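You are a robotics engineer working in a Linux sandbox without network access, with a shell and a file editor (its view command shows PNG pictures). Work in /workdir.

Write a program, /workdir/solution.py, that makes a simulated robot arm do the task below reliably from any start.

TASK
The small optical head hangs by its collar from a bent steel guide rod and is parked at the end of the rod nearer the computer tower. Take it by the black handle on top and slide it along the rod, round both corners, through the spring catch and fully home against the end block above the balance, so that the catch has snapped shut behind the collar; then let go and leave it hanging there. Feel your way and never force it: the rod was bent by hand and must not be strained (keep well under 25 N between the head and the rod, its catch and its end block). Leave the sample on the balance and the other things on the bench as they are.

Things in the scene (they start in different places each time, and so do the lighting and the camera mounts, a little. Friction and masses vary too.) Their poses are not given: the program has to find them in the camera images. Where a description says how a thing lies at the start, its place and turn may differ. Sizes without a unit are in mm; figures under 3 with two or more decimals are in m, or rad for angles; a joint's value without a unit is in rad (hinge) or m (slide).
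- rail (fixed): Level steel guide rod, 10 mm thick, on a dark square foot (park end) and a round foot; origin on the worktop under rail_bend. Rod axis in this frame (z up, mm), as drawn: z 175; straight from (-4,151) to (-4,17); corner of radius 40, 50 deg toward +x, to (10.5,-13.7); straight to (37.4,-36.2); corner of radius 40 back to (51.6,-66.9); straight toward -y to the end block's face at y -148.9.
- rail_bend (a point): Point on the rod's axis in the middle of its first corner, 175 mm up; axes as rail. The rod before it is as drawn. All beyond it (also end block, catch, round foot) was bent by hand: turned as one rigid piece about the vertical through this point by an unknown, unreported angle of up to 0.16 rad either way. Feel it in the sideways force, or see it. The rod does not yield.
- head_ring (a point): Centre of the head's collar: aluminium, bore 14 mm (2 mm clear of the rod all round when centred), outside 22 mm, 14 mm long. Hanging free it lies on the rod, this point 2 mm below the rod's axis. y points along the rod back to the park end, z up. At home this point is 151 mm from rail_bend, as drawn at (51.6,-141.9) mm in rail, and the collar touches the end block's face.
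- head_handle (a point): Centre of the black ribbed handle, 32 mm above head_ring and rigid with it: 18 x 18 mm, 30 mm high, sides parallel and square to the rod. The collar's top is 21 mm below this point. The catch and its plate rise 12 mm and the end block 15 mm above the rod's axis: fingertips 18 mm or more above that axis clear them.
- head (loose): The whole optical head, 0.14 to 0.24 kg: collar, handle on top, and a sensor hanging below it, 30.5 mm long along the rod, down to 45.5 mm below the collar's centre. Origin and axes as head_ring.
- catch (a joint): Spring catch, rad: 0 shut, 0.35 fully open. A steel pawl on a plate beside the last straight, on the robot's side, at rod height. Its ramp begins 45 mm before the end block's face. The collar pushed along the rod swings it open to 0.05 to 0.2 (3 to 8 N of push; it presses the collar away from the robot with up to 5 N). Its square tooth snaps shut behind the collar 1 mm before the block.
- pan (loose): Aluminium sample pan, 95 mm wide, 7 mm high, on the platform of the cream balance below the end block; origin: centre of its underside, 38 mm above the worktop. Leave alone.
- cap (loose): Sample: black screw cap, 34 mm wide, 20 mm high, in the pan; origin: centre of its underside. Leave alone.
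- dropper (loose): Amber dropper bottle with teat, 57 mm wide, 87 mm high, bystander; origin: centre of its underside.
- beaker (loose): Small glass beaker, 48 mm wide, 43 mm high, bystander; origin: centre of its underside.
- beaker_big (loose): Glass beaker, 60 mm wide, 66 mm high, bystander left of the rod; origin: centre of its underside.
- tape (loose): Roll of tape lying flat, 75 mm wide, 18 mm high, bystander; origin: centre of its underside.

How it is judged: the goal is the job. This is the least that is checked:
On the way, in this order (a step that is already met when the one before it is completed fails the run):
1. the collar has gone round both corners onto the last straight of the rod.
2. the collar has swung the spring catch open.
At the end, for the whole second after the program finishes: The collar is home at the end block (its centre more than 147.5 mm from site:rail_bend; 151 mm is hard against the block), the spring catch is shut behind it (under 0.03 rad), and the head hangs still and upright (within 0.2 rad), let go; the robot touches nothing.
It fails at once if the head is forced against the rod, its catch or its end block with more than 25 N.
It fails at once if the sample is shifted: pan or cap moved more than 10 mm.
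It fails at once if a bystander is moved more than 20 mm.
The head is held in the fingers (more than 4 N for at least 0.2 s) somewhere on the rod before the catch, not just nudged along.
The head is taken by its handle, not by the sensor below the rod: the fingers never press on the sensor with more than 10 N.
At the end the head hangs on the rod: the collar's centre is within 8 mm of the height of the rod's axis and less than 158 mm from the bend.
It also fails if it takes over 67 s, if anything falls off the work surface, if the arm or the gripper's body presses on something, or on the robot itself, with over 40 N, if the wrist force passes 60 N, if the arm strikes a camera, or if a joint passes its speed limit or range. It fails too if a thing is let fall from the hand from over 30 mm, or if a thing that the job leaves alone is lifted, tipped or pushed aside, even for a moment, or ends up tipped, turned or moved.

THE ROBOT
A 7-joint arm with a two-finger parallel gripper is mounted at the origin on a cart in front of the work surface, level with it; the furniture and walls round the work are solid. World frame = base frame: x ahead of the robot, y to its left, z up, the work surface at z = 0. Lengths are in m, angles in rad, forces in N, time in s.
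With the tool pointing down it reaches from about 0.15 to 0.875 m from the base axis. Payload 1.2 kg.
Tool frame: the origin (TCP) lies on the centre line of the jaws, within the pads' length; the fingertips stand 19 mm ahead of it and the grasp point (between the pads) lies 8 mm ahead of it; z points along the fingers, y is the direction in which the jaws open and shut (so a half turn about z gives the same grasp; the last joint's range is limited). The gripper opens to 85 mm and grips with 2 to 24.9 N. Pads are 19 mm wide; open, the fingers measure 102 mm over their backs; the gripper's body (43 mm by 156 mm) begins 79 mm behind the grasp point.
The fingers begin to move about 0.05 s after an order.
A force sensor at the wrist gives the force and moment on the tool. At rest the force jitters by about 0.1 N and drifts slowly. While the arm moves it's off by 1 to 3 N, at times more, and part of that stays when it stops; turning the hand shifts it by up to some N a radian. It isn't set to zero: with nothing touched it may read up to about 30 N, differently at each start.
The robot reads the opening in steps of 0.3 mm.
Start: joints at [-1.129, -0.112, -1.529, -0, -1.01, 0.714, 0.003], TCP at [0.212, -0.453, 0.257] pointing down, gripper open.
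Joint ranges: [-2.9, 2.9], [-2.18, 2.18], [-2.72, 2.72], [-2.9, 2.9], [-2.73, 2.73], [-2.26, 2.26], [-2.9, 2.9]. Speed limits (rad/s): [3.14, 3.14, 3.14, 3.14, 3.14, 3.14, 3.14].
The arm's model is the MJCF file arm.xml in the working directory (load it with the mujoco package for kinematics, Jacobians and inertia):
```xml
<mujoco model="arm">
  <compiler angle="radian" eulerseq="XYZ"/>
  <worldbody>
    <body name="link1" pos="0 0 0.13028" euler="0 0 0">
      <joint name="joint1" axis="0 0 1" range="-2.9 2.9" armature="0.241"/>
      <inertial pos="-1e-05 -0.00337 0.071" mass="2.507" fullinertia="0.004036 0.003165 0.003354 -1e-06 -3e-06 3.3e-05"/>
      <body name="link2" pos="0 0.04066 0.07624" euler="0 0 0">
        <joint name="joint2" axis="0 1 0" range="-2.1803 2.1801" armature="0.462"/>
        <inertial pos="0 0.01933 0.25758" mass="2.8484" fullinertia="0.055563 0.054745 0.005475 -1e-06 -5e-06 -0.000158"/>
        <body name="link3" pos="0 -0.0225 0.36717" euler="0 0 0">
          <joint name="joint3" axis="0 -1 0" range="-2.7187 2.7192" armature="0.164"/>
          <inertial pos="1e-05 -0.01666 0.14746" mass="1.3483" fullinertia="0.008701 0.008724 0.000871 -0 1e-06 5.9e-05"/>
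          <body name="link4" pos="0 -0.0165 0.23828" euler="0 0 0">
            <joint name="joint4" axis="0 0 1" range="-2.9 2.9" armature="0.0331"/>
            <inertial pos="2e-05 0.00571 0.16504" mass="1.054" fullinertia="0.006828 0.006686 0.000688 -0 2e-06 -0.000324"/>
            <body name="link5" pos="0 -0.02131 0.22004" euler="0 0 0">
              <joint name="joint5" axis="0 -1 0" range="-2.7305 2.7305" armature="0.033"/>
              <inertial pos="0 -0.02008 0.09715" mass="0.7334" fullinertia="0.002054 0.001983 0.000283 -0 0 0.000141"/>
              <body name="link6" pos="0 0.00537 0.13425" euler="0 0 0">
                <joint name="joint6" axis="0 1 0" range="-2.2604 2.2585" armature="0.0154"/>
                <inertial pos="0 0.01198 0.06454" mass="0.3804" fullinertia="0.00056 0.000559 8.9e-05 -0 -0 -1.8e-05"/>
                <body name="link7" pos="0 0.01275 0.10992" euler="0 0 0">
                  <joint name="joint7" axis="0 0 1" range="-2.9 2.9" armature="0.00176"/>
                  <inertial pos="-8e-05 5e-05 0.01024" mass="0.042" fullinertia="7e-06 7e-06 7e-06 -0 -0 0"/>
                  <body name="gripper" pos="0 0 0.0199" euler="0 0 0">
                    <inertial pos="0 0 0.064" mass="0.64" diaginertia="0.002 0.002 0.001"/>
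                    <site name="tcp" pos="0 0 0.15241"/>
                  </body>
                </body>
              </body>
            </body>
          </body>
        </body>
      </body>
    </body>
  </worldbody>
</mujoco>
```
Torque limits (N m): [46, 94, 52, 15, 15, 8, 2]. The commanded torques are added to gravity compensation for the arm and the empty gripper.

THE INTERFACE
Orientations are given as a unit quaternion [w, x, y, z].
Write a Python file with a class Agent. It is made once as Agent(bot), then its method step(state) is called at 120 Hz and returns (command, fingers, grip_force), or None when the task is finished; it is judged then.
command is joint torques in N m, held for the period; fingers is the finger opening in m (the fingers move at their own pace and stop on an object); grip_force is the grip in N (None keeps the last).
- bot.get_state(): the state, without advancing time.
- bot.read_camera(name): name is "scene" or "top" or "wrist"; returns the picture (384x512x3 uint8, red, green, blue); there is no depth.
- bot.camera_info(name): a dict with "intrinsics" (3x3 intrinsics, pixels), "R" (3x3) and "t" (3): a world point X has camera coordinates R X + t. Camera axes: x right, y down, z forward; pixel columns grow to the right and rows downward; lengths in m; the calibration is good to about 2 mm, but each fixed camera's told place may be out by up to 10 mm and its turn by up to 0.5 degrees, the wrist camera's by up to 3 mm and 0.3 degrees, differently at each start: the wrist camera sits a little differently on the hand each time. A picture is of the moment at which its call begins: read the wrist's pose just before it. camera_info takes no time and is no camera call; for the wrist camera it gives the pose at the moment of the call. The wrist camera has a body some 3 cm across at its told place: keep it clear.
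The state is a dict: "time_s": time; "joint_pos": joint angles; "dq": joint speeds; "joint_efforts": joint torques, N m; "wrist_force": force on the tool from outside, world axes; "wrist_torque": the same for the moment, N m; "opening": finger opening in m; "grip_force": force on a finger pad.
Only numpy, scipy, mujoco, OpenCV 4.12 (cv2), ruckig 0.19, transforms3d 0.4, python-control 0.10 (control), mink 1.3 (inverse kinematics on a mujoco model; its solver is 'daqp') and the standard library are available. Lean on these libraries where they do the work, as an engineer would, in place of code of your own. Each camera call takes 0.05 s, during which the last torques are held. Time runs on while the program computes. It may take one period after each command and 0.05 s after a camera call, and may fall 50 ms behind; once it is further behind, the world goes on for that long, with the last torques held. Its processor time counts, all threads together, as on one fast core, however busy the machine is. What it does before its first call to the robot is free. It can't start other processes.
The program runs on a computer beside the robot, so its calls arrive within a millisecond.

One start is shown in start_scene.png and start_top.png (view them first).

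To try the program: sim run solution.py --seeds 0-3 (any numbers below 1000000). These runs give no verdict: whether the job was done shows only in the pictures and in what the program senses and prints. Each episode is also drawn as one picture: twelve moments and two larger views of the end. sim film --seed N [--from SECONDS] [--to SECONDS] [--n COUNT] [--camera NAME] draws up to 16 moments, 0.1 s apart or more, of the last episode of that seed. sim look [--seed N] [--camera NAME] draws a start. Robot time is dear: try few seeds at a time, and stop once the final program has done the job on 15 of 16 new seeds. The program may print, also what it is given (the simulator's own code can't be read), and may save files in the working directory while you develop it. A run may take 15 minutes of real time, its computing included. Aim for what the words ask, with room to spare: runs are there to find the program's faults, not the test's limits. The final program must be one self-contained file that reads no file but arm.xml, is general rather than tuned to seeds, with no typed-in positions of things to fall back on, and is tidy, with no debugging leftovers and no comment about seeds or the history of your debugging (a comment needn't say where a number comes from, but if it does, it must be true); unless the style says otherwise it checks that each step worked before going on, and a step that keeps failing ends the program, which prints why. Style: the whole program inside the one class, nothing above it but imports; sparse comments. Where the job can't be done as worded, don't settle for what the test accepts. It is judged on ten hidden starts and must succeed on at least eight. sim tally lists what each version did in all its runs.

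View /workdir/start_scene.png

View /workdir/start_top.png

```bash
cd /workdir; ls -la; sim --help; sim run --help; sim look --help; sim film --help; nproc; python -V; pip list 2>/dev/null
```

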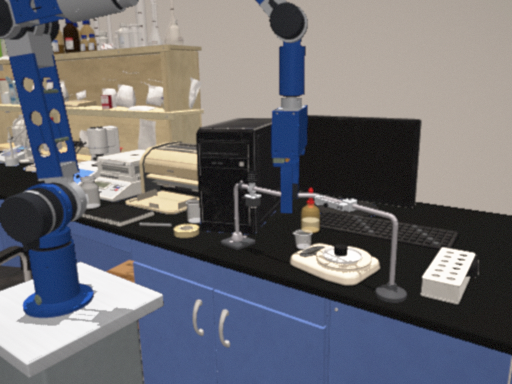

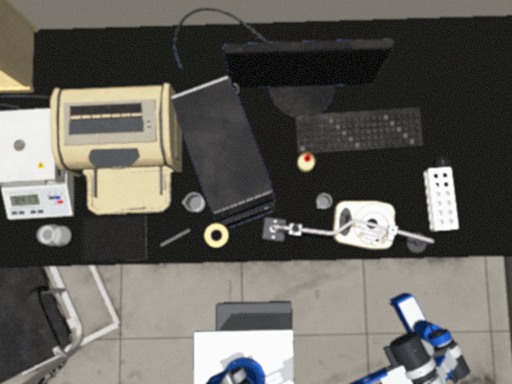

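```text
total 664
drwxr-xr-x  3 agent agent   4096 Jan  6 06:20 .
drwxr-xr-x 23 root  root    4096 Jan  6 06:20 ..
-rw-r--r--  1 agent agent   2393 Jan  1  1970 arm.xml
drwxr-xr-x  2 agent agent   4096 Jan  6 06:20 pics
-rw-r--r--  1 agent agent 305475 Jan  1  1970 start_scene.png
-rw-r--r--  1 agent agent 352785 Jan  1  1970 start_top.png
usage: sim [-h] {run,look,film,tally} ...

positional arguments:
  {run,look,film,tally}

options:
  -h, --help            show this help message and exit
usage: sim run [-h] [--seeds SEEDS] [--film] program

positional arguments:
  program

options:
  -h, --help     show this help message and exit
  --seeds SEEDS
  --film
usage: sim look [-h] [--seed SEED] [--camera CAMERA]

options:
  -h, --help       show this help message and exit
  --seed SEED
  --camera CAMERA
usage: sim film [-h] [--seed SEED] [--from START] [--to STOP] [--n N]
                [--camera CAMERA]

options:
  -h, --help       show this help message and exit
  --seed SEED
  --from START
  --to STOP
  --n N
  --camera CAMERA
4
Python 3.13.15
```

```bash
cd /workdir; for s in 1 2 3 4; do sim look --seed $s --camera top; done; sim look --seed 1 --camera wrist;  sim look --seed 1; ls pics; sim tally
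```

```text
picture: /workdir/pics/look_1.png
picture: /workdir/pics/look_2.png
picture: /workdir/pics/look_3.png
picture: /workdir/pics/look_4.png
picture: /workdir/pics/look_5.png
picture: /workdir/pics/look_6.png
look_1.png
look_2.png
look_3.png
look_4.png
look_5.png
look_6.png
no runs yet
```

```bash
cd /workdir; python -c "
import cv2,numpy as np
I=[cv2.imread(f'pics/look_{i}.png') for i in range(1,7)]
print([i.shape for i in I])
I=[cv2.resize(i,(512,384)) for i in I]
cv2.imwrite('pics/m.png',np.vstack([np.hstack(I[:3]),np.hstack(I[3:])]))"
```

View /workdir/pics/m.png

```text
[(384, 512, 3), (384, 512, 3), (384, 512, 3), (384, 512, 3), (384, 512, 3), (384, 512, 3)]
```

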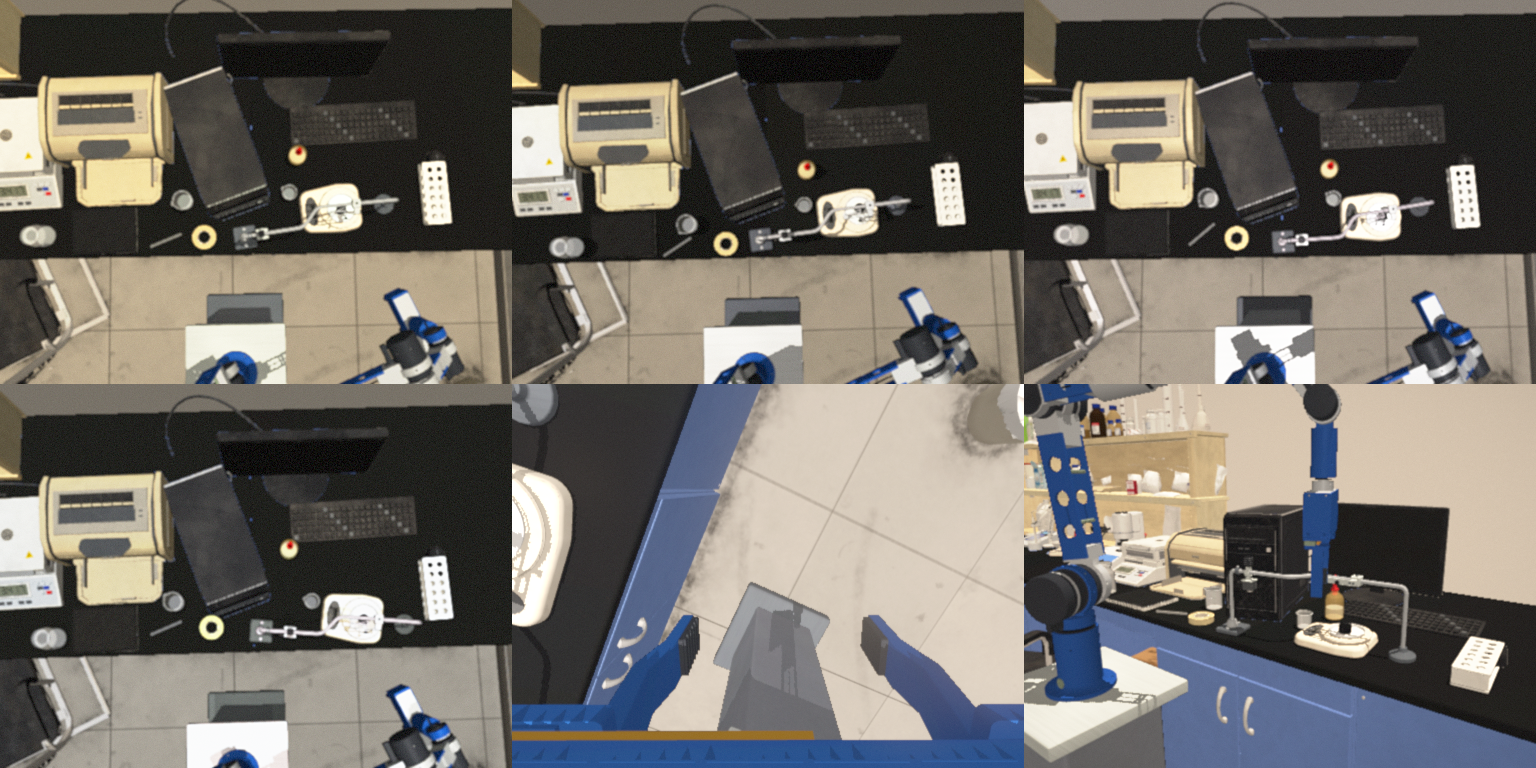

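```bash
cd /workdir; mkdir -p dev; cat > dev/p0.py <<'E'
import numpy as np, pickle
class Agent:
    def __init__(s,bot):
        s.bot=bot
    def step(s,st):
        np.set_printoptions(precision=4,suppress=True)
        print(st)
        d={}
        for n in ['top','scene','wrist']:
            i=s.bot.camera_info(n); print(n,i, -np.array(i['R']).T@i['t'])
            d[n]=(i,s.bot.read_camera(n))
        pickle.dump((st,d),open('/workdir/dev/p0.pkl','wb'))
        return None
E
sim run dev/p0.py --seeds 1; ls dev . pics
python -c "
import mujoco,numpy as np,pickle
np.set_printoptions(precision=4,suppress=True)
m=mujoco.MjModel.from_xml_path('arm.xml');d=mujoco.MjData(m)
st,D=pickle.load(open('dev/p0.pkl','rb'))
d.qpos[:]=st['joint_pos'];mujoco.mj_forward(m,d)
R=d.site_xmat[0].reshape(3,3);p=d.site_xpos[0];print(p,R)
i=D['wrist'][0];Rc=np.array(i['R']);c=-Rc.T@i['t']
print(R.T@(c-p),R.T@Rc.T)
M=np.zeros((7,7));mujoco.mj_fullM(m,M,d.qM) if hasattr(d,'qM') else None;print(M, mujoco.__version__)
"
```

```text
seed 1: ran (1.45 s)
  peaks (forces smoothed over 0.04 s; joint_speed as a share of its limit): {'wrist_N': 0.75, 'joint_speed': 0.05}
  printed:
    {'time_s': 0.0, 'joint_pos': array([-1.1293, -0.1079, -1.5337,  0.0028, -1.0156,  0.7138,  0.0034]), 'dq': array([-0.0021, -0.0001,  0.0026,  0.002 ,  0.0014,  0.0019,  0.0011]), 'joint_efforts': array([ -0.0063, -12.8714,  15.2784,  -0.2718,   1.2669,   0.037 ,
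             0.0069]), 'wrist_force': array([  2.2231, -13.7411,  -6.289 ]), 'wrist_torque': array([-0.1665, -0.0376,  0.0004]), 'grip_force': 0.0, 'opening': 0.084688}
    top {'intrinsics': array([[471.9312,   0.    , 268.085 ],
           [  0.    , 471.9312, 195.1966],
           [  0.    ,   0.    ,   1.    ]]), 'R': array([[-0.0191, -0.9998,  0.0014],
           [-0.9953,  0.0189, -0.0952],
           [ 0.0952, -0.0032, -0.9955]]), 't': array([-0.0901,  0.5555,  1.4969])} [ 0.4087 -0.0958  1.5431]
    scene {'intrinsics': array([[438.4482,   0.    , 258.3366],
           [  0.    , 438.4482, 192.3774],
           [  0.    ,   0.    ,   1.    ]]), 'R': array([[ 0.593 , -0.8052, -0.0049],
           [-0.1884, -0.1328, -0.9731],
           [ 0.7829,  0.578 , -0.2304]]), 't': array([-0.4244,  0.2286,  0.9204])} [-0.4258 -0.8433  0.4324]
    wrist {'intrinsics': array([[312.2326,   0.    , 255.5938],
           [  0.    , 312.2326, 191.2184],
           [  0.    ,   0.    ,   1.    ]]), 'R': array([[-0.9051, -0.4252, -0.0038],
           [-0.4108,  0.8721,  0.2659],
           [-0.1098,  0.2422, -0.964 ]]), 't': array([0.0108, 0.4445, 0.5204])} [ 0.2496 -0.5091  0.3835]
1 run
.:
arm.xml
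dev
pics
start_scene.png
start_top.png

dev:
p0.pkl
p0.py

pics:
look_1.png
look_2.png
look_3.png
look_4.png
look_5.png
look_6.png
m.png
[ 0.2118 -0.4492  0.2529] [[-0.4246  0.9054 -0.0033]
 [ 0.9053  0.4246  0.0135]
 [ 0.0136  0.0028 -0.9999]]
[-0.0684  0.0091 -0.1315] [[-0.0008  0.9675  0.2527]
 [-1.     -0.001   0.0008]
 [ 0.001  -0.2527  0.9675]]
Traceback (most recent call last):
  File "<string>", line 10, in <module>
    M=np.zeros((7,7));mujoco.mj_fullM(m,M,d.qM) if hasattr(d,'qM') else None;print(M, mujoco.__version__)
                      ~~~~~~~~~~~~~~~^^^^^^^^^^
TypeError: mj_fullM(): incompatible function arguments. The following argument types are supported:
    1. (m: mujoco._structs.MjModel, d: mujoco._structs.MjData, dst: typing.Annotated[numpy.typing.NDArray[numpy.float64], "[m, n]", "flags.writeable", "flags.c_contiguous"]) -> None

Invoked with: <mujoco._structs.MjModel object at 0x7f606281c770>, array([[0., 0., 0., 0., 0., 0., 0.],
       [0., 0., 0., 0., 0., 0., 0.],
       [0., 0., 0., 0., 0., 0., 0.],
       [0., 0., 0., 0., 0., 0., 0.],
       [0., 0., 0., 0., 0., 0., 0.],
       [0., 0., 0., 0., 0., 0., 0.],
       [0., 0., 0., 0., 0., 0., 0.]]), array([ 0.8635,  1.8313, -0.0375,  0.9266, -0.6611,  0.001 ,  0.1182,
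       -0.0142,  0.0145,  0.1663,  0.121 , -0.0018,  0.1286, -0.0074,
        0.0024,  0.0442, -0.0444, -0.0001, -0.0333, -0.0227, -0.0001,
        0.0028, -0.    ,  0.    , -0.0002, -0.    ,  0.    , -0.001 ])
```

```bash
cd /workdir; python -c "
import cv2,numpy as np,pickle
st,D=pickle.load(open('dev/p0.pkl','rb'))
g=lambda a:(255*(a/255.)**.6).astype('uint8')
a=cv2.resize(g(D['top'][1])[150:280,190:420,::-1],None,fx=5,fy=5,interpolation=cv2.INTER_CUBIC)
b=cv2.resize(g(D['scene'][1])[110:290,180:410,::-1],None,fx=5,fy=5,interpolation=cv2.INTER_CUBIC)
cv2.imwrite('pics/m.png',np.vstack([a,b]))"
```

View /workdir/pics/m.png

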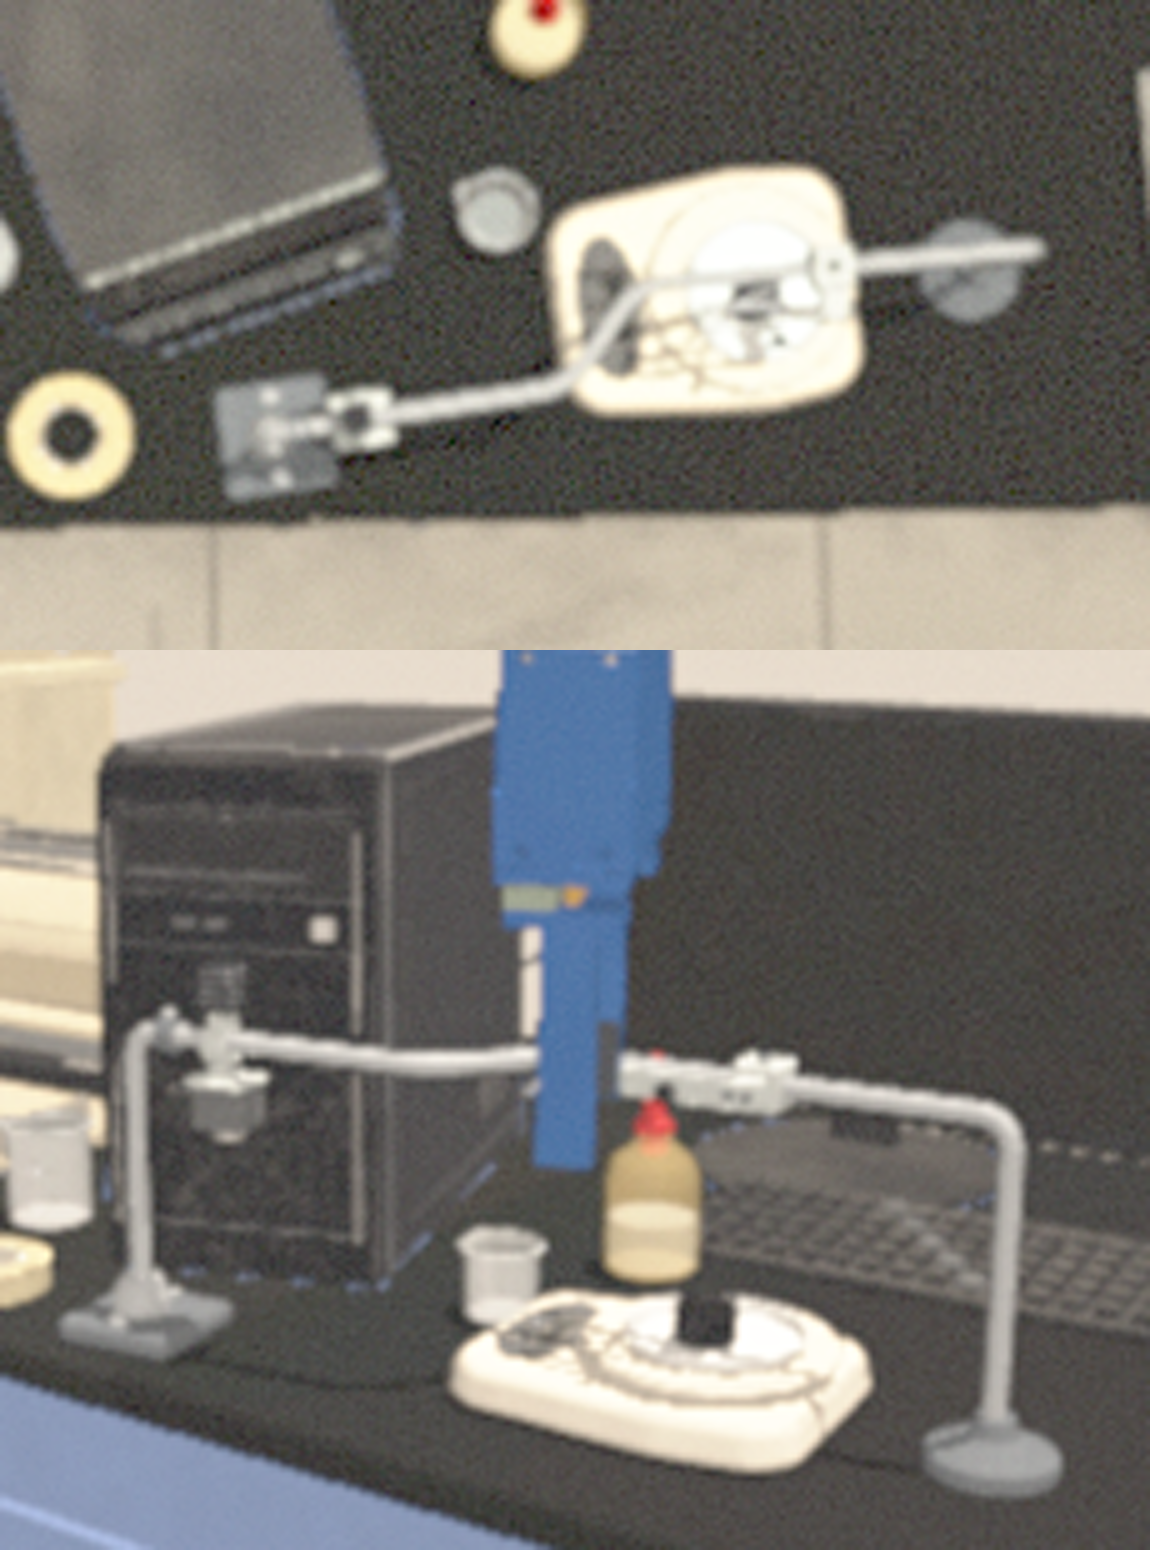

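```bash
cd /workdir; cat > dev/tri.py <<'E'
import numpy as np,pickle
np.set_printoptions(precision=3,suppress=True)
st,D=pickle.load(open('dev/p0.pkl','rb'))
def ray(n,u,v):
    i=D[n][0];R=i['R']
    u,v=((u/5+190-.4,v/5+150-.4) if n=='top' else (u/5+180-.4,(v-650)/5+110-.4))
    d=R.T@np.linalg.solve(i['intrinsics'],[u,v,1]);return -R.T@i['t'],d/np.linalg.norm(d)
def at(n,u,v,z):
    c,d=ray(n,u,v);return c+d*(z-c[2])/d[2]
def tri(a,b):
    A=0;B=0
    for c,d in(ray('top',*a),ray('scene',*b)):
        P=np.eye(3)-np.outer(d,d);A=A+P;B=B+P@c
    return np.linalg.solve(A,B)
print('tower top R',tri((398,220),(385,762)),'L',tri((105,335),(108,755)))
print('bottom',at('top',392,270,0),at('top',165,352,0),at('scene',385,1285,0))
print('head',tri((357,418),(222,970)),at('top',357,418,.22))
print('post',at('top',262,430,.175),at('top',278,437,.01),'far',at('top',1040,247,.175),at('top',968,270,.01),'bend',at('top',570,383,.175))
E
python dev/tri.py
```

```text
tower top R [ 0.538 -0.112  0.316] L [0.481 0.042 0.317]
bottom [ 0.529 -0.1    0.   ] [0.478 0.049 0.   ] [ 0.576 -0.096  0.   ]
head [ 0.435 -0.085  0.213] [ 0.429 -0.078  0.22 ]
post [ 0.424 -0.023  0.175] [ 0.421 -0.024  0.01 ] far [ 0.521 -0.477  0.175] [ 0.521 -0.475  0.01 ] bend [ 0.447 -0.201  0.175]
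```

```bash
cd /workdir; cat > dev/p1.py <<'E'
import numpy as np, pickle, mujoco, cv2, time
from scipy.spatial.transform import Rotation as Rot
class Agent:
    DT=1/120
    def __init__(s,bot):
        s.bot=bot
        s.m=mujoco.MjModel.from_xml_path('arm.xml');s.d=mujoco.MjData(s.m)
        s.st=bot.get_state();s.q=np.array(s.st['joint_pos']);s.dq=np.zeros(7);s.I=np.zeros(7)
        p,R,_=s.fk(s.q);s.goal=np.r_[p,np.arctan2(-R[1,0],-R[0,0])]
        s.log=[];s.pics=[];s.g=s.run();s.acc=np.zeros(7)
    def fk(s,q):
        s.d.qpos[:]=q;mujoco.mj_forward(s.m,s.d);J=np.zeros((6,7));mujoco.mj_jacSite(s.m,s.d,J[:3],J[3:],0)
        return s.d.site_xpos[0].copy(),s.d.site_xmat[0].reshape(3,3).copy(),J
    def move(s,g,T):
        a=s.goal.copy();n=int(T*120)
        for u in np.arange(1,n+1)/n:
            s.goal=a+(np.array(g)-a)*u**3*(10-15*u+6*u*u);yield
        for _ in range(80):yield
    def snap(s,n):
        st=s.bot.get_state();i=s.bot.camera_info(n);s.pics.append((n,st,i,s.bot.read_camera(n)))
    def run(s):
        s.snap('top');yield
        yield from s.move(s.goal+[0,0,.05,0],.7)
        for g,T in [([.44,-.2,.3,0],2),([.43,-.2,.3,1.57],1.6),([.43,-.2,.3,-1.57],2.8),([.43,-.08,.265,.13],2)]:
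            yield from s.move(g,T);s.snap('wrist');yield
    def step(s,st):
        s.st=st
        try: next(s.g)
        except StopIteration:
            pickle.dump((s.log,s.pics),open('/workdir/dev/p1.pkl','wb'));return None
        p,R,J=s.fk(s.q)
        Rg=Rot.from_euler('z',s.goal[3]).as_matrix()@np.diag([-1,1,-1])
        e=np.r_[s.goal[:3]-p,Rot.from_matrix(Rg@R.T).as_rotvec()]
        Ji=np.linalg.pinv(J);n=np.zeros(7);n[3]=-s.q[3]*.02
        dq=(Ji@e*.5+n-Ji@J@n)/s.DT
        acc=np.clip((dq-s.dq)/s.DT,-8,8);s.dq=dq;s.q=s.q+dq*s.DT
        M=np.zeros((7,7));mujoco.mj_fullM(s.m,s.d,M)
        e=s.q-st['joint_pos'];w=25
        P=M@e*w*w;s.I+=P*3*s.DT
        tau=P+M@(acc+1.6*w*(dq-st['dq']))+s.I
        s.log.append(np.r_[st['time_s'],s.q,st['joint_pos'],dq,st['dq'],tau,M@acc,st['wrist_force'],st['wrist_torque'],s.fk(s.q)[0]-s.fk(st['joint_pos'])[0]])
        return tau,.085,10
E
sim run dev/p1.py --seeds 1; python -c "import matplotlib"
cat > dev/plot.py <<'E'
import numpy as np,cv2
def plot(t,panels,fn,W=1400,H=170):
    out=[];C=[(0,0,220),(0,150,0),(220,0,0),(0,150,200),(160,0,160),(150,150,0),(0,0,0)]
    for name,Y in panels:
        Y=np.array(Y).reshape(len(t),-1);im=np.full((H,W,3),255,'uint8');lo,hi=Y.min(),Y.max()+1e-9
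        X=lambda t:60+(t-t0)/(t1-t0)*(W-70);t0,t1=t[0],t[-1];f=lambda y:H-12-(y-lo)/(hi-lo)*(H-24)
        for k in range(int(t0)+1,int(t1)+1):
            cv2.line(im,(int(X(k)),0),(int(X(k)),H),(230,)*3);cv2.putText(im,str(k),(int(X(k)),H-2),0,.35,(0,0,0))
        cv2.line(im,(60,int(np.clip(f(0),-9,999))),(W,int(np.clip(f(0),-9,999))),(180,)*3)
        for j in range(Y.shape[1]):cv2.polylines(im,[np.c_[X(t),f(Y[:,j])].astype('int32')],False,C[j],1,cv2.LINE_AA)
        for s,y in((f'{hi:.3g}',14),(f'{lo:.3g}',H-12),(name,H//2)):cv2.putText(im,s,(2,y),0,.42,(0,0,0))
        im[-1]=0;out.append(im)
    cv2.imwrite(fn,np.vstack(out))
E
cd dev; python -c "
from plot import *
import pickle
L,P=pickle.load(open('p1.pkl','rb'));L=np.array(L)
I=[p[3][...,::-1] for p in P[1:]]
cv2.imwrite('../pics/m.png',cv2.resize(np.vstack([np.hstack(I[:2]),np.hstack(I[2:])]),None,fx=1.8,fy=1.8,interpolation=cv2.INTER_CUBIC))
plot(L[:,0],[('eq',L[:,1:8]-L[:,8:15]),('ex mm',L[:,49:52]*1e3),('F',L[:,43:46]-L[0,43:46])]+[(f'j{j+1}',np.c_[L[:,29+j]-L[:,36+j],L[:,22+j]]) for j in range(7)],'../pics/p.png',H=140)
"
```

View /workdir/pics/m.png

View /workdir/pics/p.png

```text
seed 1: ran (14.02 s)
  peaks (forces smoothed over 0.04 s; joint_speed as a share of its limit): {'wrist_N': 2.52, 'joint_speed': 0.7}
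seed 1 drawn, picture: /workdir/pics/film_2_1.png
1 run
```

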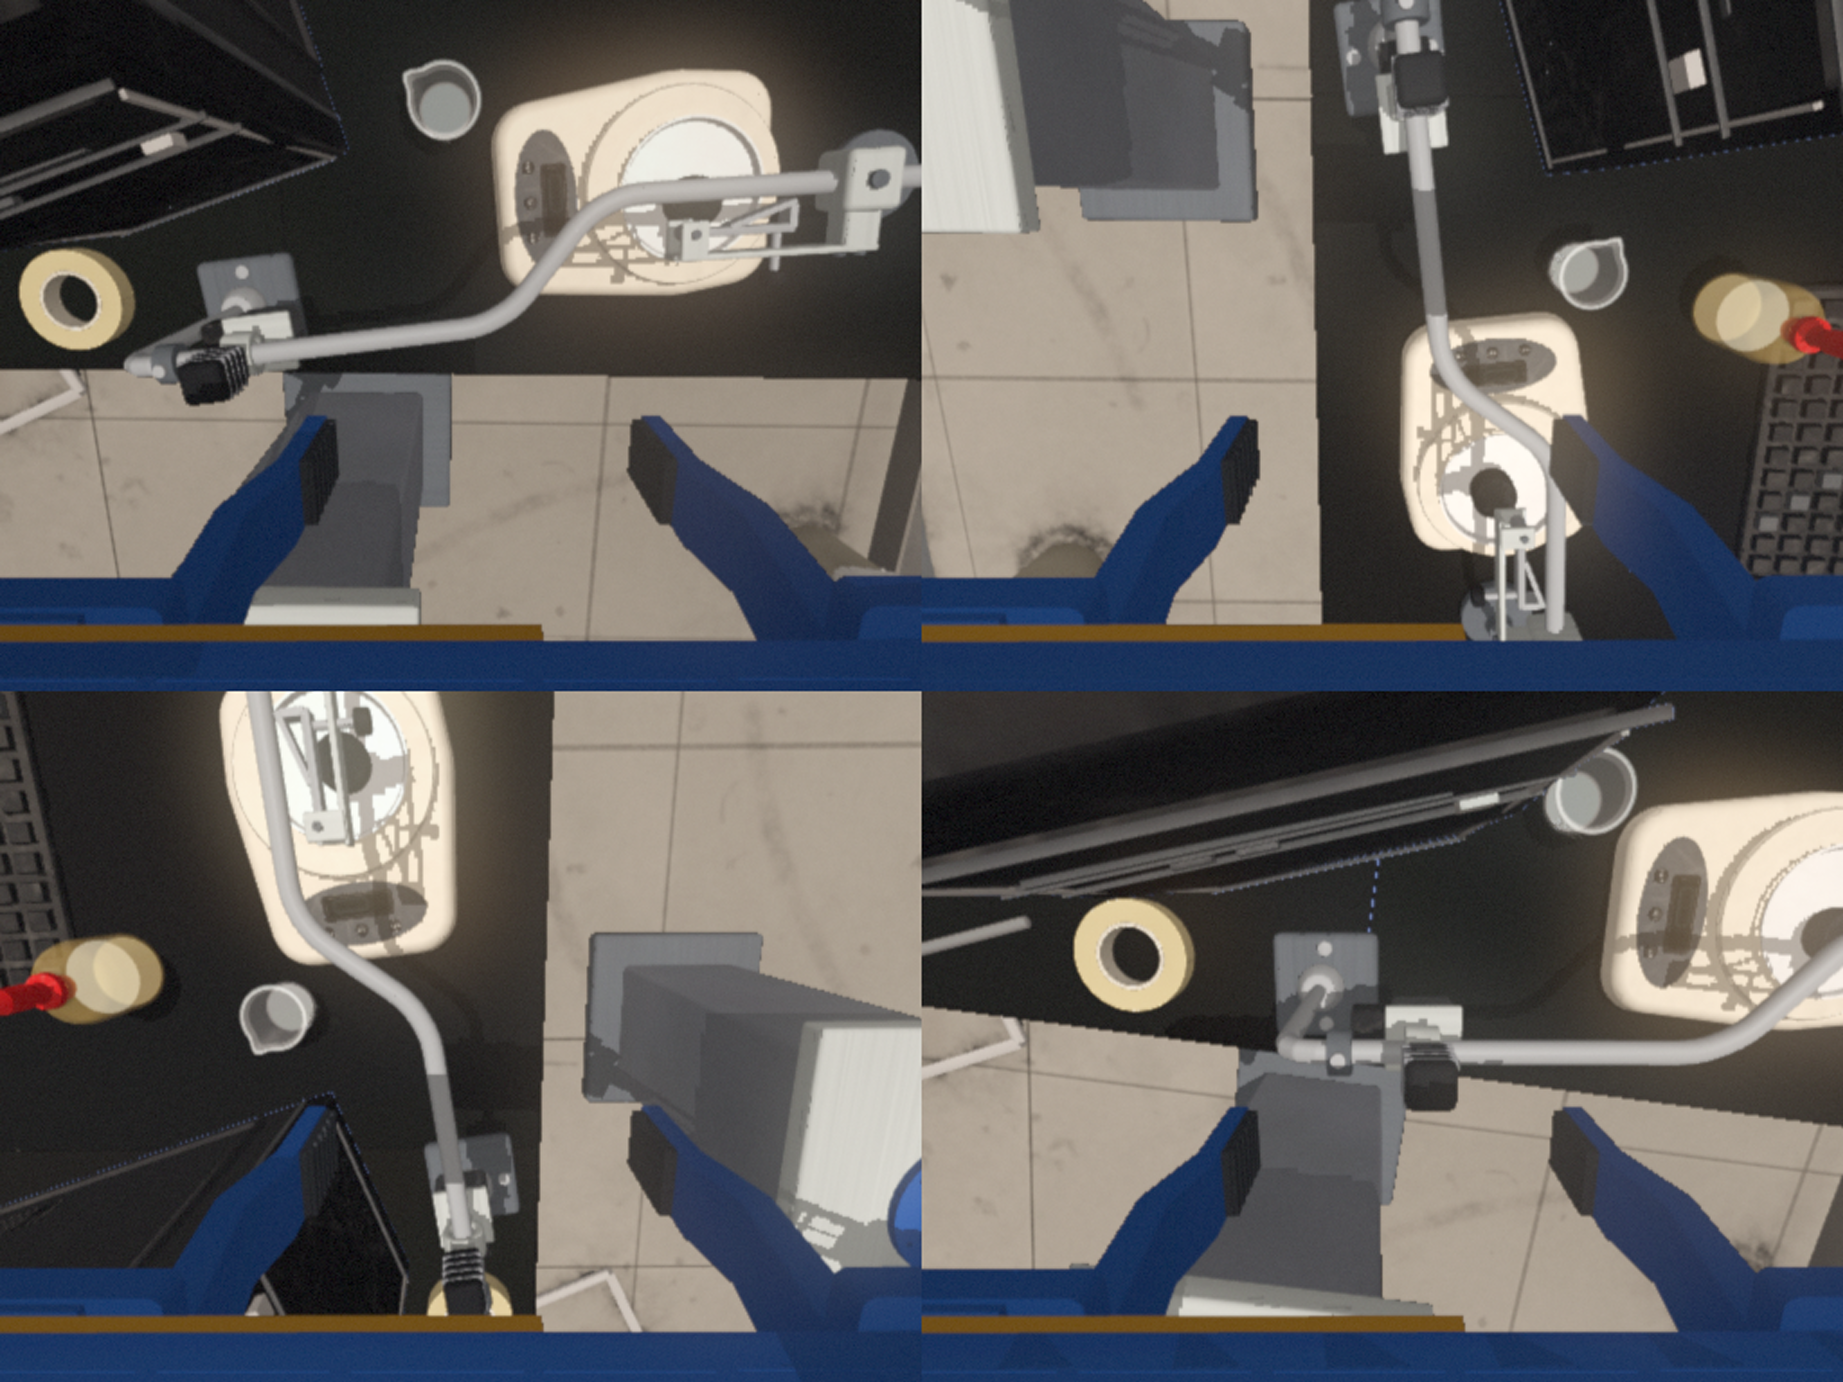

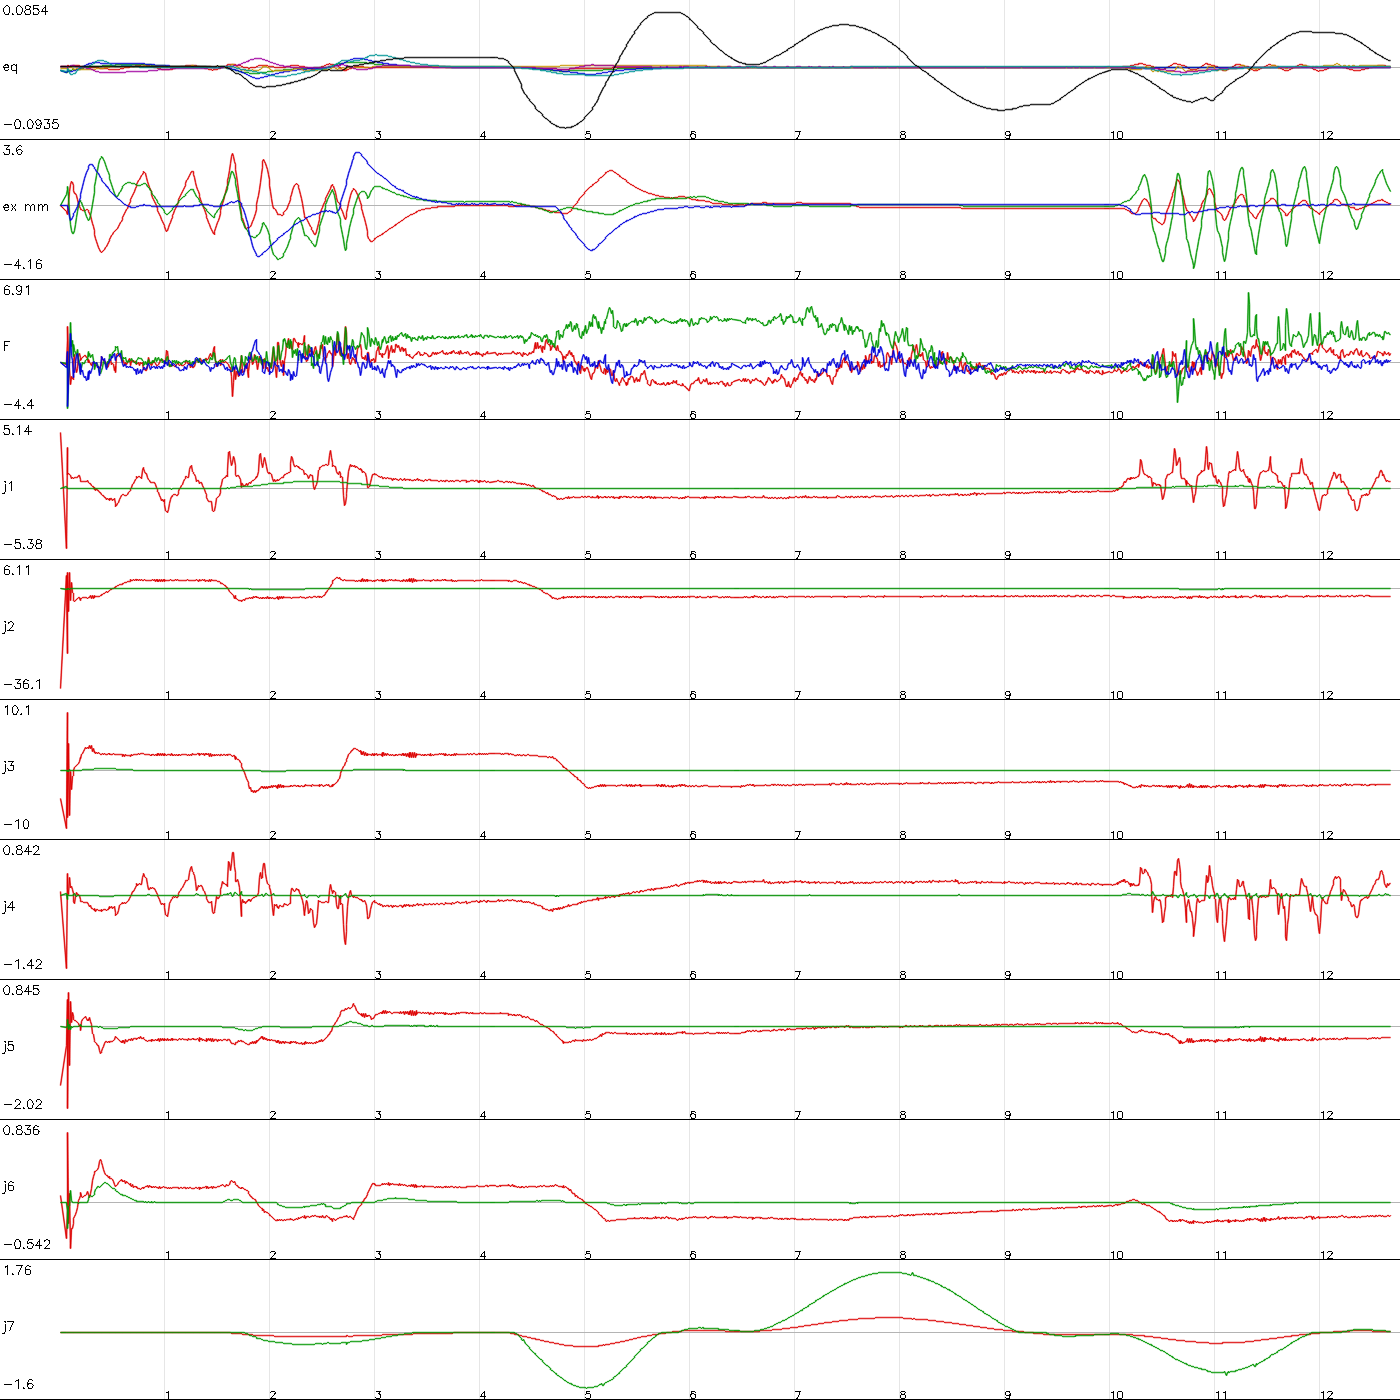

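```bash
cd /workdir/dev; python -c "
from plot import *
import pickle,mujoco
np.set_printoptions(precision=4,suppress=True,linewidth=160)
L,P=pickle.load(open('p1.pkl','rb'));L=np.array(L);print(L[:8,0]);print(L[-1,8:15]);print(L[900:1000,22:29].std(0),np.diff(L[900:1000,8:15],axis=0).std(0)*1e3)
m=mujoco.MjModel.from_xml_path('../arm.xml');d=mujoco.MjData(m);d.qpos[:]=L[-1,8:15];mujoco.mj_forward(m,d);M=np.zeros((7,7));mujoco.mj_fullM(m,d,M);print(M)
J=np.zeros((6,7));mujoco.mj_jacSite(m,d,J[:3],J[3:],0);print(J)
L=L[L[:,0]>10.9]
g=lambda j:np.c_[L[:,22+j],np.gradient(L[:,8+j],L[:,0]),L[:,15+j]]
plot(L[:,0],[('e1',L[:,8]-L[:,1]),('dq1',g(0)),('tau1',L[:,29]),('e4',L[:,11]-L[:,4]),('dq4',g(3)),('tau4',L[:,32]),('F',L[:,43:46]-L[0,43:46])],'../pics/p.png',H=170)
"
```

View /workdir/pics/p.png

```text
[0.     0.0583 0.0667 0.075  0.0833 0.0917 0.1    0.1083]
[-0.1813 -0.2683 -1.6409 -0.0014 -1.0806  0.688  -0.3205]
[0.0012 0.0014 0.0011 0.0013 0.0013 0.0013 0.1503] [0.0108 0.0105 0.0127 0.01   0.0116 0.0125 1.6926]
[[ 0.7207 -0.0356  0.0007  0.1486  0.0029 -0.0003 -0.001 ]
 [-0.0356  1.6918 -0.5834  0.0139  0.0051 -0.0235 -0.    ]
 [ 0.0007 -0.5834  0.9108 -0.0147  0.121  -0.0309  0.    ]
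 [ 0.1486  0.0139 -0.0147  0.1205 -0.0016 -0.0001 -0.0002]
 [ 0.0029  0.0051  0.121  -0.0016  0.1217 -0.0447  0.    ]
 [-0.0003 -0.0235 -0.0309 -0.0001 -0.0447  0.0442 -0.    ]
 [-0.001  -0.      0.     -0.0002  0.     -0.      0.0028]]
[[ 0.0809  0.0574  0.2908  0.072   0.3796 -0.2776  0.    ]
 [ 0.4299 -0.0105 -0.0533  0.3886 -0.0696  0.051  -0.    ]
 [-0.     -0.4374  0.5348 -0.0037  0.0854 -0.0001  0.    ]
 [ 0.      0.1804 -0.1804  0.9644 -0.1806  0.1806  0.0002]
 [ 0.      0.9836 -0.9836 -0.1768 -0.9836  0.9836 -0.0014]
 [ 1.      0.      0.      0.1969  0.0014 -0.0014 -1.    ]]
```

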